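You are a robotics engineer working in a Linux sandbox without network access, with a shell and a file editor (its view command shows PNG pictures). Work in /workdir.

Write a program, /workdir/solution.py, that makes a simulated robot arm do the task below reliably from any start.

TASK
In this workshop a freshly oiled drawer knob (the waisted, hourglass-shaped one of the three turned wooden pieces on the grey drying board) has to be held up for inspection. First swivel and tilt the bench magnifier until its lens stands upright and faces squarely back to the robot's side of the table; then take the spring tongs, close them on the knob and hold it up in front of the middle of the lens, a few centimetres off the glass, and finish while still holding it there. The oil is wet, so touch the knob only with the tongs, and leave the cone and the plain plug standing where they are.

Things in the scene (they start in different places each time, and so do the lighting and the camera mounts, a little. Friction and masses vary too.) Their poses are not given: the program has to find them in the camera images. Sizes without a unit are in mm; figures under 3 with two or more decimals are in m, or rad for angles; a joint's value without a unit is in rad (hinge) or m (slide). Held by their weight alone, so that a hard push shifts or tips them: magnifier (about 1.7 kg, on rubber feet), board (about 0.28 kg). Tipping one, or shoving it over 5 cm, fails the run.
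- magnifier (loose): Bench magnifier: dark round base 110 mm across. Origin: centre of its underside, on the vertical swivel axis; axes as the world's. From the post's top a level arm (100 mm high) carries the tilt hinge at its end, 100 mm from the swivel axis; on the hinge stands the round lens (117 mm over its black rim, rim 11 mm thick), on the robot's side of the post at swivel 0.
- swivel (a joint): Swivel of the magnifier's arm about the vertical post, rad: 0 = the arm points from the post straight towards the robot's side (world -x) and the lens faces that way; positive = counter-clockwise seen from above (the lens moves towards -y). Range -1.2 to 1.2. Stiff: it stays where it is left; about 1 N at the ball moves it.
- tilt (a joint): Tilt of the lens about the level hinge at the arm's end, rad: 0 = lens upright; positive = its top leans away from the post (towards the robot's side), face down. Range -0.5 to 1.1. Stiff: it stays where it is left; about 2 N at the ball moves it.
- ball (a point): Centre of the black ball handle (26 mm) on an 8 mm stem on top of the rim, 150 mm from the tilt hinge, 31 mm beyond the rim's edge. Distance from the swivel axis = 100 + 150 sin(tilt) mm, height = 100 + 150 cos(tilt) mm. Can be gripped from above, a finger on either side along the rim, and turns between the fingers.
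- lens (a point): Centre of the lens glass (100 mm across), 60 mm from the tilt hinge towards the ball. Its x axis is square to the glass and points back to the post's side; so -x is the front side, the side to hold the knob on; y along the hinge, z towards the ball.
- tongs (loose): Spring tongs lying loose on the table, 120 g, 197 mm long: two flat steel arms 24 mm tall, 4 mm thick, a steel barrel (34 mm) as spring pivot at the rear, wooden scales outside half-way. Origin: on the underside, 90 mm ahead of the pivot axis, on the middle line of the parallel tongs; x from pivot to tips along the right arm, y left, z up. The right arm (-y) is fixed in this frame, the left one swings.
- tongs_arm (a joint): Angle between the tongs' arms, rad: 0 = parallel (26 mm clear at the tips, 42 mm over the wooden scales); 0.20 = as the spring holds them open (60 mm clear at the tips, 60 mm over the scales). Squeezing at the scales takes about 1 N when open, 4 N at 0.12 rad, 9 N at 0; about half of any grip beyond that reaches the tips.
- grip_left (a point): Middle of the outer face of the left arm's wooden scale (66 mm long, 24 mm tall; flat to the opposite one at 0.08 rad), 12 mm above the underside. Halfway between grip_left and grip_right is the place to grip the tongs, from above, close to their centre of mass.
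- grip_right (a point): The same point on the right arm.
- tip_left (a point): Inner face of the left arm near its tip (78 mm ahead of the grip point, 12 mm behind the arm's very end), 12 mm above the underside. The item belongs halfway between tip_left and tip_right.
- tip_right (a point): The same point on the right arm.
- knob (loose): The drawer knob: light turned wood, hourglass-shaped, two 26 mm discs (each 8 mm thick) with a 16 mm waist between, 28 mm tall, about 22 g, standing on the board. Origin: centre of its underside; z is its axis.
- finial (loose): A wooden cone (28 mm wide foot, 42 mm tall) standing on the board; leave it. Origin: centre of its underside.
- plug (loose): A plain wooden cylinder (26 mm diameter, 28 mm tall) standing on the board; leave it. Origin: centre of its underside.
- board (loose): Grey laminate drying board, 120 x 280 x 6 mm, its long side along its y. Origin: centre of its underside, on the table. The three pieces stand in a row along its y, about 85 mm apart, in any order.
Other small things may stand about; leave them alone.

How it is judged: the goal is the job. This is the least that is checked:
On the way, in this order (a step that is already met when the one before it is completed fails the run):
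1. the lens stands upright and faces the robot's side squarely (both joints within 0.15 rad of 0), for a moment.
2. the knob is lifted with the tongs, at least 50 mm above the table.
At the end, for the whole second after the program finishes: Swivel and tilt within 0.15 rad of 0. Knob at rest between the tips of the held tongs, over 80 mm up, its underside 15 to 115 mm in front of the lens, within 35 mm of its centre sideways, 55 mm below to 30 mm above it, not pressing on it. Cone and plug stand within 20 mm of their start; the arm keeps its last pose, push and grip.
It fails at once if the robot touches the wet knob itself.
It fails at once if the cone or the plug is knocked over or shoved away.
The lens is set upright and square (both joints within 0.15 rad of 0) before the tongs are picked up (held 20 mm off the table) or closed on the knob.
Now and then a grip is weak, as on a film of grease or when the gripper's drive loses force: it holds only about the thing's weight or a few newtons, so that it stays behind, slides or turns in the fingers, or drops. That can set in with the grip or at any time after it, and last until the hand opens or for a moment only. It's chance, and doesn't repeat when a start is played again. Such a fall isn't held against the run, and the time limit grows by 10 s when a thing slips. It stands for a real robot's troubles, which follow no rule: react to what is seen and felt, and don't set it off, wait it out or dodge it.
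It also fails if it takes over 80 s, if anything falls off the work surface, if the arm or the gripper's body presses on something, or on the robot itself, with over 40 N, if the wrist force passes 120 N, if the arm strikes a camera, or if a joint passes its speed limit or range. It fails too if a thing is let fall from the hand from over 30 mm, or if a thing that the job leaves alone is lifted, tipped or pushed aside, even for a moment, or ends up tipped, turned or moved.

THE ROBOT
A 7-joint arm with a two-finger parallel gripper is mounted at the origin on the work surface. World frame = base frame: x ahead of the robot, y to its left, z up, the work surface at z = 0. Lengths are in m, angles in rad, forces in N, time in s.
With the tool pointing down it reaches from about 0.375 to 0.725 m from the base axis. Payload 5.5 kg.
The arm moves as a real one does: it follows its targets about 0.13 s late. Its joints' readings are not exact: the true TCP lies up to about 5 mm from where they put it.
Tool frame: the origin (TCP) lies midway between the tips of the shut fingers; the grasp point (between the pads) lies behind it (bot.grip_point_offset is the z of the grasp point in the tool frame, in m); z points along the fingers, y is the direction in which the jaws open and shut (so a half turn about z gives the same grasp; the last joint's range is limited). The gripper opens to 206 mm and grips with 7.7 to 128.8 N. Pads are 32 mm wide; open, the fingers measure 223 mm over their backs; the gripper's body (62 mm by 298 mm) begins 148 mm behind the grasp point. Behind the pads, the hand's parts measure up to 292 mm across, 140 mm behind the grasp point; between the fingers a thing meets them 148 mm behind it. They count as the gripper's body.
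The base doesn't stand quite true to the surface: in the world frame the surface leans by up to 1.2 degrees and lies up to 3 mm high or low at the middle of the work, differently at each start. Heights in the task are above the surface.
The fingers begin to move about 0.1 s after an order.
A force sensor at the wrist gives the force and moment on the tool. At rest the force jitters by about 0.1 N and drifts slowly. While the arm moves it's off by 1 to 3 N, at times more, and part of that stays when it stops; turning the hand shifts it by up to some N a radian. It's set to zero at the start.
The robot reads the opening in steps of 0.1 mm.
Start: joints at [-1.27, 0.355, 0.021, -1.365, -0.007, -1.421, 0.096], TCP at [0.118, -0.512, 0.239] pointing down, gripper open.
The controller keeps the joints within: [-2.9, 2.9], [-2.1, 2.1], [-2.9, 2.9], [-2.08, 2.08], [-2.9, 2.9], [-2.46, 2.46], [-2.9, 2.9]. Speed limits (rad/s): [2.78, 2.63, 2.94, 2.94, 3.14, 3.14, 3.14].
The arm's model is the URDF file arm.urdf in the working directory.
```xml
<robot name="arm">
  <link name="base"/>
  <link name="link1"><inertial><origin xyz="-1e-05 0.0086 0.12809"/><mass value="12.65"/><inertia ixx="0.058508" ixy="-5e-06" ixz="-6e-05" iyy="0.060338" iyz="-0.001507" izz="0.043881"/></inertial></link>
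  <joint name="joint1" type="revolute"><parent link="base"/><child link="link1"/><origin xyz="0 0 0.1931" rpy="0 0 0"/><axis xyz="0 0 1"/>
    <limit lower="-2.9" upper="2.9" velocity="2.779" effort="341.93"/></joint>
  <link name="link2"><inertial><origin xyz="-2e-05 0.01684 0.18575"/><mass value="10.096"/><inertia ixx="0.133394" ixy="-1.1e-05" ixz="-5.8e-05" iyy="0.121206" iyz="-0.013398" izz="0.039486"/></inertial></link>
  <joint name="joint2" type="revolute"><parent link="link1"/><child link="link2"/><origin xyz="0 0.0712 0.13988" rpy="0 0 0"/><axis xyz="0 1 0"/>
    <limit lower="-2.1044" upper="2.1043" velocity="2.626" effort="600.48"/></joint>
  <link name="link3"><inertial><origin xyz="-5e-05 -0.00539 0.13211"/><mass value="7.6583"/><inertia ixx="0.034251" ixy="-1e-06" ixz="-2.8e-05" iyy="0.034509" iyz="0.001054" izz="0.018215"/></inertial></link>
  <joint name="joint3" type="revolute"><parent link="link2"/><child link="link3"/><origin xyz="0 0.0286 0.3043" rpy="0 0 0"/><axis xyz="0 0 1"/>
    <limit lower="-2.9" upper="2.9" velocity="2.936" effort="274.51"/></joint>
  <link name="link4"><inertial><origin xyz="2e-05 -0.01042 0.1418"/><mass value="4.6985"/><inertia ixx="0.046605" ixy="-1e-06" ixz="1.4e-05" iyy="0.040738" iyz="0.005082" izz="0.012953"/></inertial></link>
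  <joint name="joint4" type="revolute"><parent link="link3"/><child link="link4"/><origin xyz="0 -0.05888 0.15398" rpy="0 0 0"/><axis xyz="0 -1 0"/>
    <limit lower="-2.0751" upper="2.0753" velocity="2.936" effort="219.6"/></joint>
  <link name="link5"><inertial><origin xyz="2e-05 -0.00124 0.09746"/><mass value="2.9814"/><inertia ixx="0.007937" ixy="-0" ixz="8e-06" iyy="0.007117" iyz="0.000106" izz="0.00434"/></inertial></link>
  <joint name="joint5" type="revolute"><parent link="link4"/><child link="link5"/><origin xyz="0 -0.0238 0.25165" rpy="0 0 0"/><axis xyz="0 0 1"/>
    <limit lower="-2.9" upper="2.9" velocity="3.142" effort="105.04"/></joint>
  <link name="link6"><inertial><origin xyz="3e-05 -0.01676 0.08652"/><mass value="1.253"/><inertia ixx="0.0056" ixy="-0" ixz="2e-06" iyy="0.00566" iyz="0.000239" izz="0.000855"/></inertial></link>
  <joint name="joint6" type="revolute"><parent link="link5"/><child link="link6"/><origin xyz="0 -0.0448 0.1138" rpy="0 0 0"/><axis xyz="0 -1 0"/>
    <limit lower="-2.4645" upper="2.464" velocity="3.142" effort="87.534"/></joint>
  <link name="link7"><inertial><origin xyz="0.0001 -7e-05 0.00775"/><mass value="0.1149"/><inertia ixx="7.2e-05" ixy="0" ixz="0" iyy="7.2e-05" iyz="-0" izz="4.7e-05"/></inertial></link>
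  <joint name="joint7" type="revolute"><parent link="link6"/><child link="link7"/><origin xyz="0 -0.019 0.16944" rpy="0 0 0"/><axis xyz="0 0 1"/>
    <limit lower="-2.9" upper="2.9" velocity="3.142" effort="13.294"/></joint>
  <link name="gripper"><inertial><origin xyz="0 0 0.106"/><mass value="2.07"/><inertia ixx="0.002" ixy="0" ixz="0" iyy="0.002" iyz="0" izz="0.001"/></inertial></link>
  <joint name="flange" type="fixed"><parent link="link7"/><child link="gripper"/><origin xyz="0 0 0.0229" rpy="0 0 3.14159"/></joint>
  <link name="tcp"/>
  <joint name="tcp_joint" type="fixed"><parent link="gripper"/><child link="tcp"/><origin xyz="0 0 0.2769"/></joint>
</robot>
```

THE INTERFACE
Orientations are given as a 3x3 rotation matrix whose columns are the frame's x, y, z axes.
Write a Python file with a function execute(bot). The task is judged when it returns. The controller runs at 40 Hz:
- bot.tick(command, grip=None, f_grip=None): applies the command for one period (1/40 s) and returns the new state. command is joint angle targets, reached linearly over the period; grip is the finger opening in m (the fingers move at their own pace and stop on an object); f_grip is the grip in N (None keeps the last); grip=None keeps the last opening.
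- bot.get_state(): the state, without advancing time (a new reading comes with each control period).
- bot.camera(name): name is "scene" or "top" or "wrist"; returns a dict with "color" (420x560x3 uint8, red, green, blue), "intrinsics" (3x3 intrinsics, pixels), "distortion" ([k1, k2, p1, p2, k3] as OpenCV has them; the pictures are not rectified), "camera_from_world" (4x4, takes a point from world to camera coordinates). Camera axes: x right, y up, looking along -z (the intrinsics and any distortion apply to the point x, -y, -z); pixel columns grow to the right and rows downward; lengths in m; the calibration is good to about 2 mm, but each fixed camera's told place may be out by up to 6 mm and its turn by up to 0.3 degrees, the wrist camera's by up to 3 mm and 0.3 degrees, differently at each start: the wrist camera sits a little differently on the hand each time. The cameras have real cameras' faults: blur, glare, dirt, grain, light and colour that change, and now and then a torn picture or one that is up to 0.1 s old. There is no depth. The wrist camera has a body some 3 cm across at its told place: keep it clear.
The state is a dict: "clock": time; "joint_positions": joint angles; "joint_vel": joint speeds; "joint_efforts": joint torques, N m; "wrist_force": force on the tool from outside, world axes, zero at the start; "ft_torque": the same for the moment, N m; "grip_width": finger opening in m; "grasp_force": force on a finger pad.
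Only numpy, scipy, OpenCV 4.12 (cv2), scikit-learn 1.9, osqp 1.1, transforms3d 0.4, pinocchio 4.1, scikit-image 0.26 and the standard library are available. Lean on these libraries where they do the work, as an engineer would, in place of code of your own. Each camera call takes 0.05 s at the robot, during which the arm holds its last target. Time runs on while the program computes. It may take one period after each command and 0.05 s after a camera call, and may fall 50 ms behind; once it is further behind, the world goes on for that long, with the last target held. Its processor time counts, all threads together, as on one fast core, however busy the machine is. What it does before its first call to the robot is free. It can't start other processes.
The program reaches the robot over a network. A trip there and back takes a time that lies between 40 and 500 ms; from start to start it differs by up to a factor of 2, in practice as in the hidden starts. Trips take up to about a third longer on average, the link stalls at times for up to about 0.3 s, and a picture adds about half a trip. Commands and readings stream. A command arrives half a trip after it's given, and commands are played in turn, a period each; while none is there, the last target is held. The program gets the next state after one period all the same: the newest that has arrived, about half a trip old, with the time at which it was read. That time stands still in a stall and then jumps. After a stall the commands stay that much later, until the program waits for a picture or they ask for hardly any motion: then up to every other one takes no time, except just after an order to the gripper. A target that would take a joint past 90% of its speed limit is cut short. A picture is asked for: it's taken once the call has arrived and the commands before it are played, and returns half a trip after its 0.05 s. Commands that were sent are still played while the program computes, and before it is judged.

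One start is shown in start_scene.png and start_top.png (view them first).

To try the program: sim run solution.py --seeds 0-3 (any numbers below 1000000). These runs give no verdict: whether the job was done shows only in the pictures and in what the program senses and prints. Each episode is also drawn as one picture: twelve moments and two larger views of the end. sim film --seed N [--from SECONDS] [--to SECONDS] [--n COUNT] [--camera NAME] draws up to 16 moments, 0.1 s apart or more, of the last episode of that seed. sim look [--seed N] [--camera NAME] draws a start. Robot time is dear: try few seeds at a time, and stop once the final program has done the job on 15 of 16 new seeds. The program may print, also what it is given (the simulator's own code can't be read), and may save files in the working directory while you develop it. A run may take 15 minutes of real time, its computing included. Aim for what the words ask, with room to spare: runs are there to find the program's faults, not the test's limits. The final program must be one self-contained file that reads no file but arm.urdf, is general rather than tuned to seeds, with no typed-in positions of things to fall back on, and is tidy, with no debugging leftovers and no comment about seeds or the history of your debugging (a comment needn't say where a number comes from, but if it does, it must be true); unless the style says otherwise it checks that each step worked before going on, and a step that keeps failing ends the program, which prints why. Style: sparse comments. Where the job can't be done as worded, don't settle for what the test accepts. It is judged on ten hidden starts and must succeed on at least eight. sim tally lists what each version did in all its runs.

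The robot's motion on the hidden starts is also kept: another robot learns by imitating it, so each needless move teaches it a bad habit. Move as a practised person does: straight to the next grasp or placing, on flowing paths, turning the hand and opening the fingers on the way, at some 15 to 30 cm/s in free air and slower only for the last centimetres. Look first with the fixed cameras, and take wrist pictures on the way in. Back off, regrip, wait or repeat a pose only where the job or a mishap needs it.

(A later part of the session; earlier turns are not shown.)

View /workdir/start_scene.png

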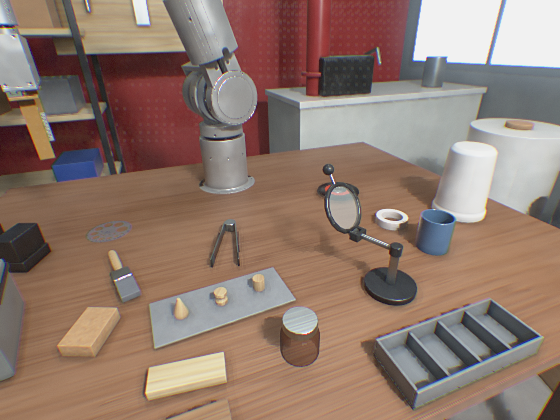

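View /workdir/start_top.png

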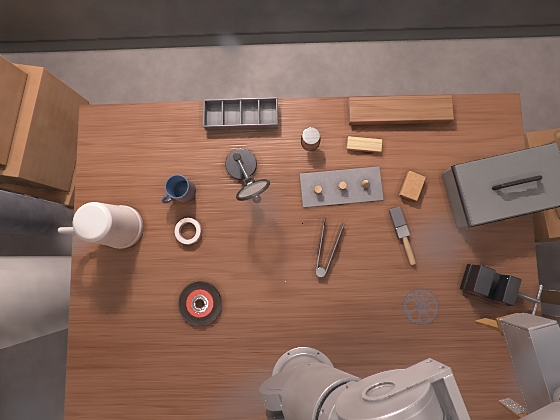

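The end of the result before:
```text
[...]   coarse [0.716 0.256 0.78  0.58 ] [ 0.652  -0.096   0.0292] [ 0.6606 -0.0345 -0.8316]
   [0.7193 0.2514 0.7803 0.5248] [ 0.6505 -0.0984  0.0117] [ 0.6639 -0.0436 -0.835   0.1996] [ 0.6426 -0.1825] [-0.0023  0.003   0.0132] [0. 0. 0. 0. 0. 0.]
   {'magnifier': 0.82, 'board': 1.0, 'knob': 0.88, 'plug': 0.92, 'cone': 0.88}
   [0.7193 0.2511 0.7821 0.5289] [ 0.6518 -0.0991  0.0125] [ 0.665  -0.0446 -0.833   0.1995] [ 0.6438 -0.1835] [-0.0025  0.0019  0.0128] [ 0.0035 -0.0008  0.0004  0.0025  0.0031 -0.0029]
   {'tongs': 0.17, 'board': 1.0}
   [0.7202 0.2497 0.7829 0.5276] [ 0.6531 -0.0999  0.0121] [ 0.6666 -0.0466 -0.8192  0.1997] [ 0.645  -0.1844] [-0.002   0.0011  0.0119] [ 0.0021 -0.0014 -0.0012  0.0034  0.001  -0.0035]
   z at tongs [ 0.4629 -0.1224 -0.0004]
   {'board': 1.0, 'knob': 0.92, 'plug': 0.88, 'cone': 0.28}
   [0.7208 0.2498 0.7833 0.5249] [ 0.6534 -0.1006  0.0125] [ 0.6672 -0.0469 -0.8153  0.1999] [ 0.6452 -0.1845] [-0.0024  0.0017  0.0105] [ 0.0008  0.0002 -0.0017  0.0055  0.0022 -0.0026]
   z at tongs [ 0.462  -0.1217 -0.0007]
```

View /workdir/data/o5.png

View /workdir/data/o2.png

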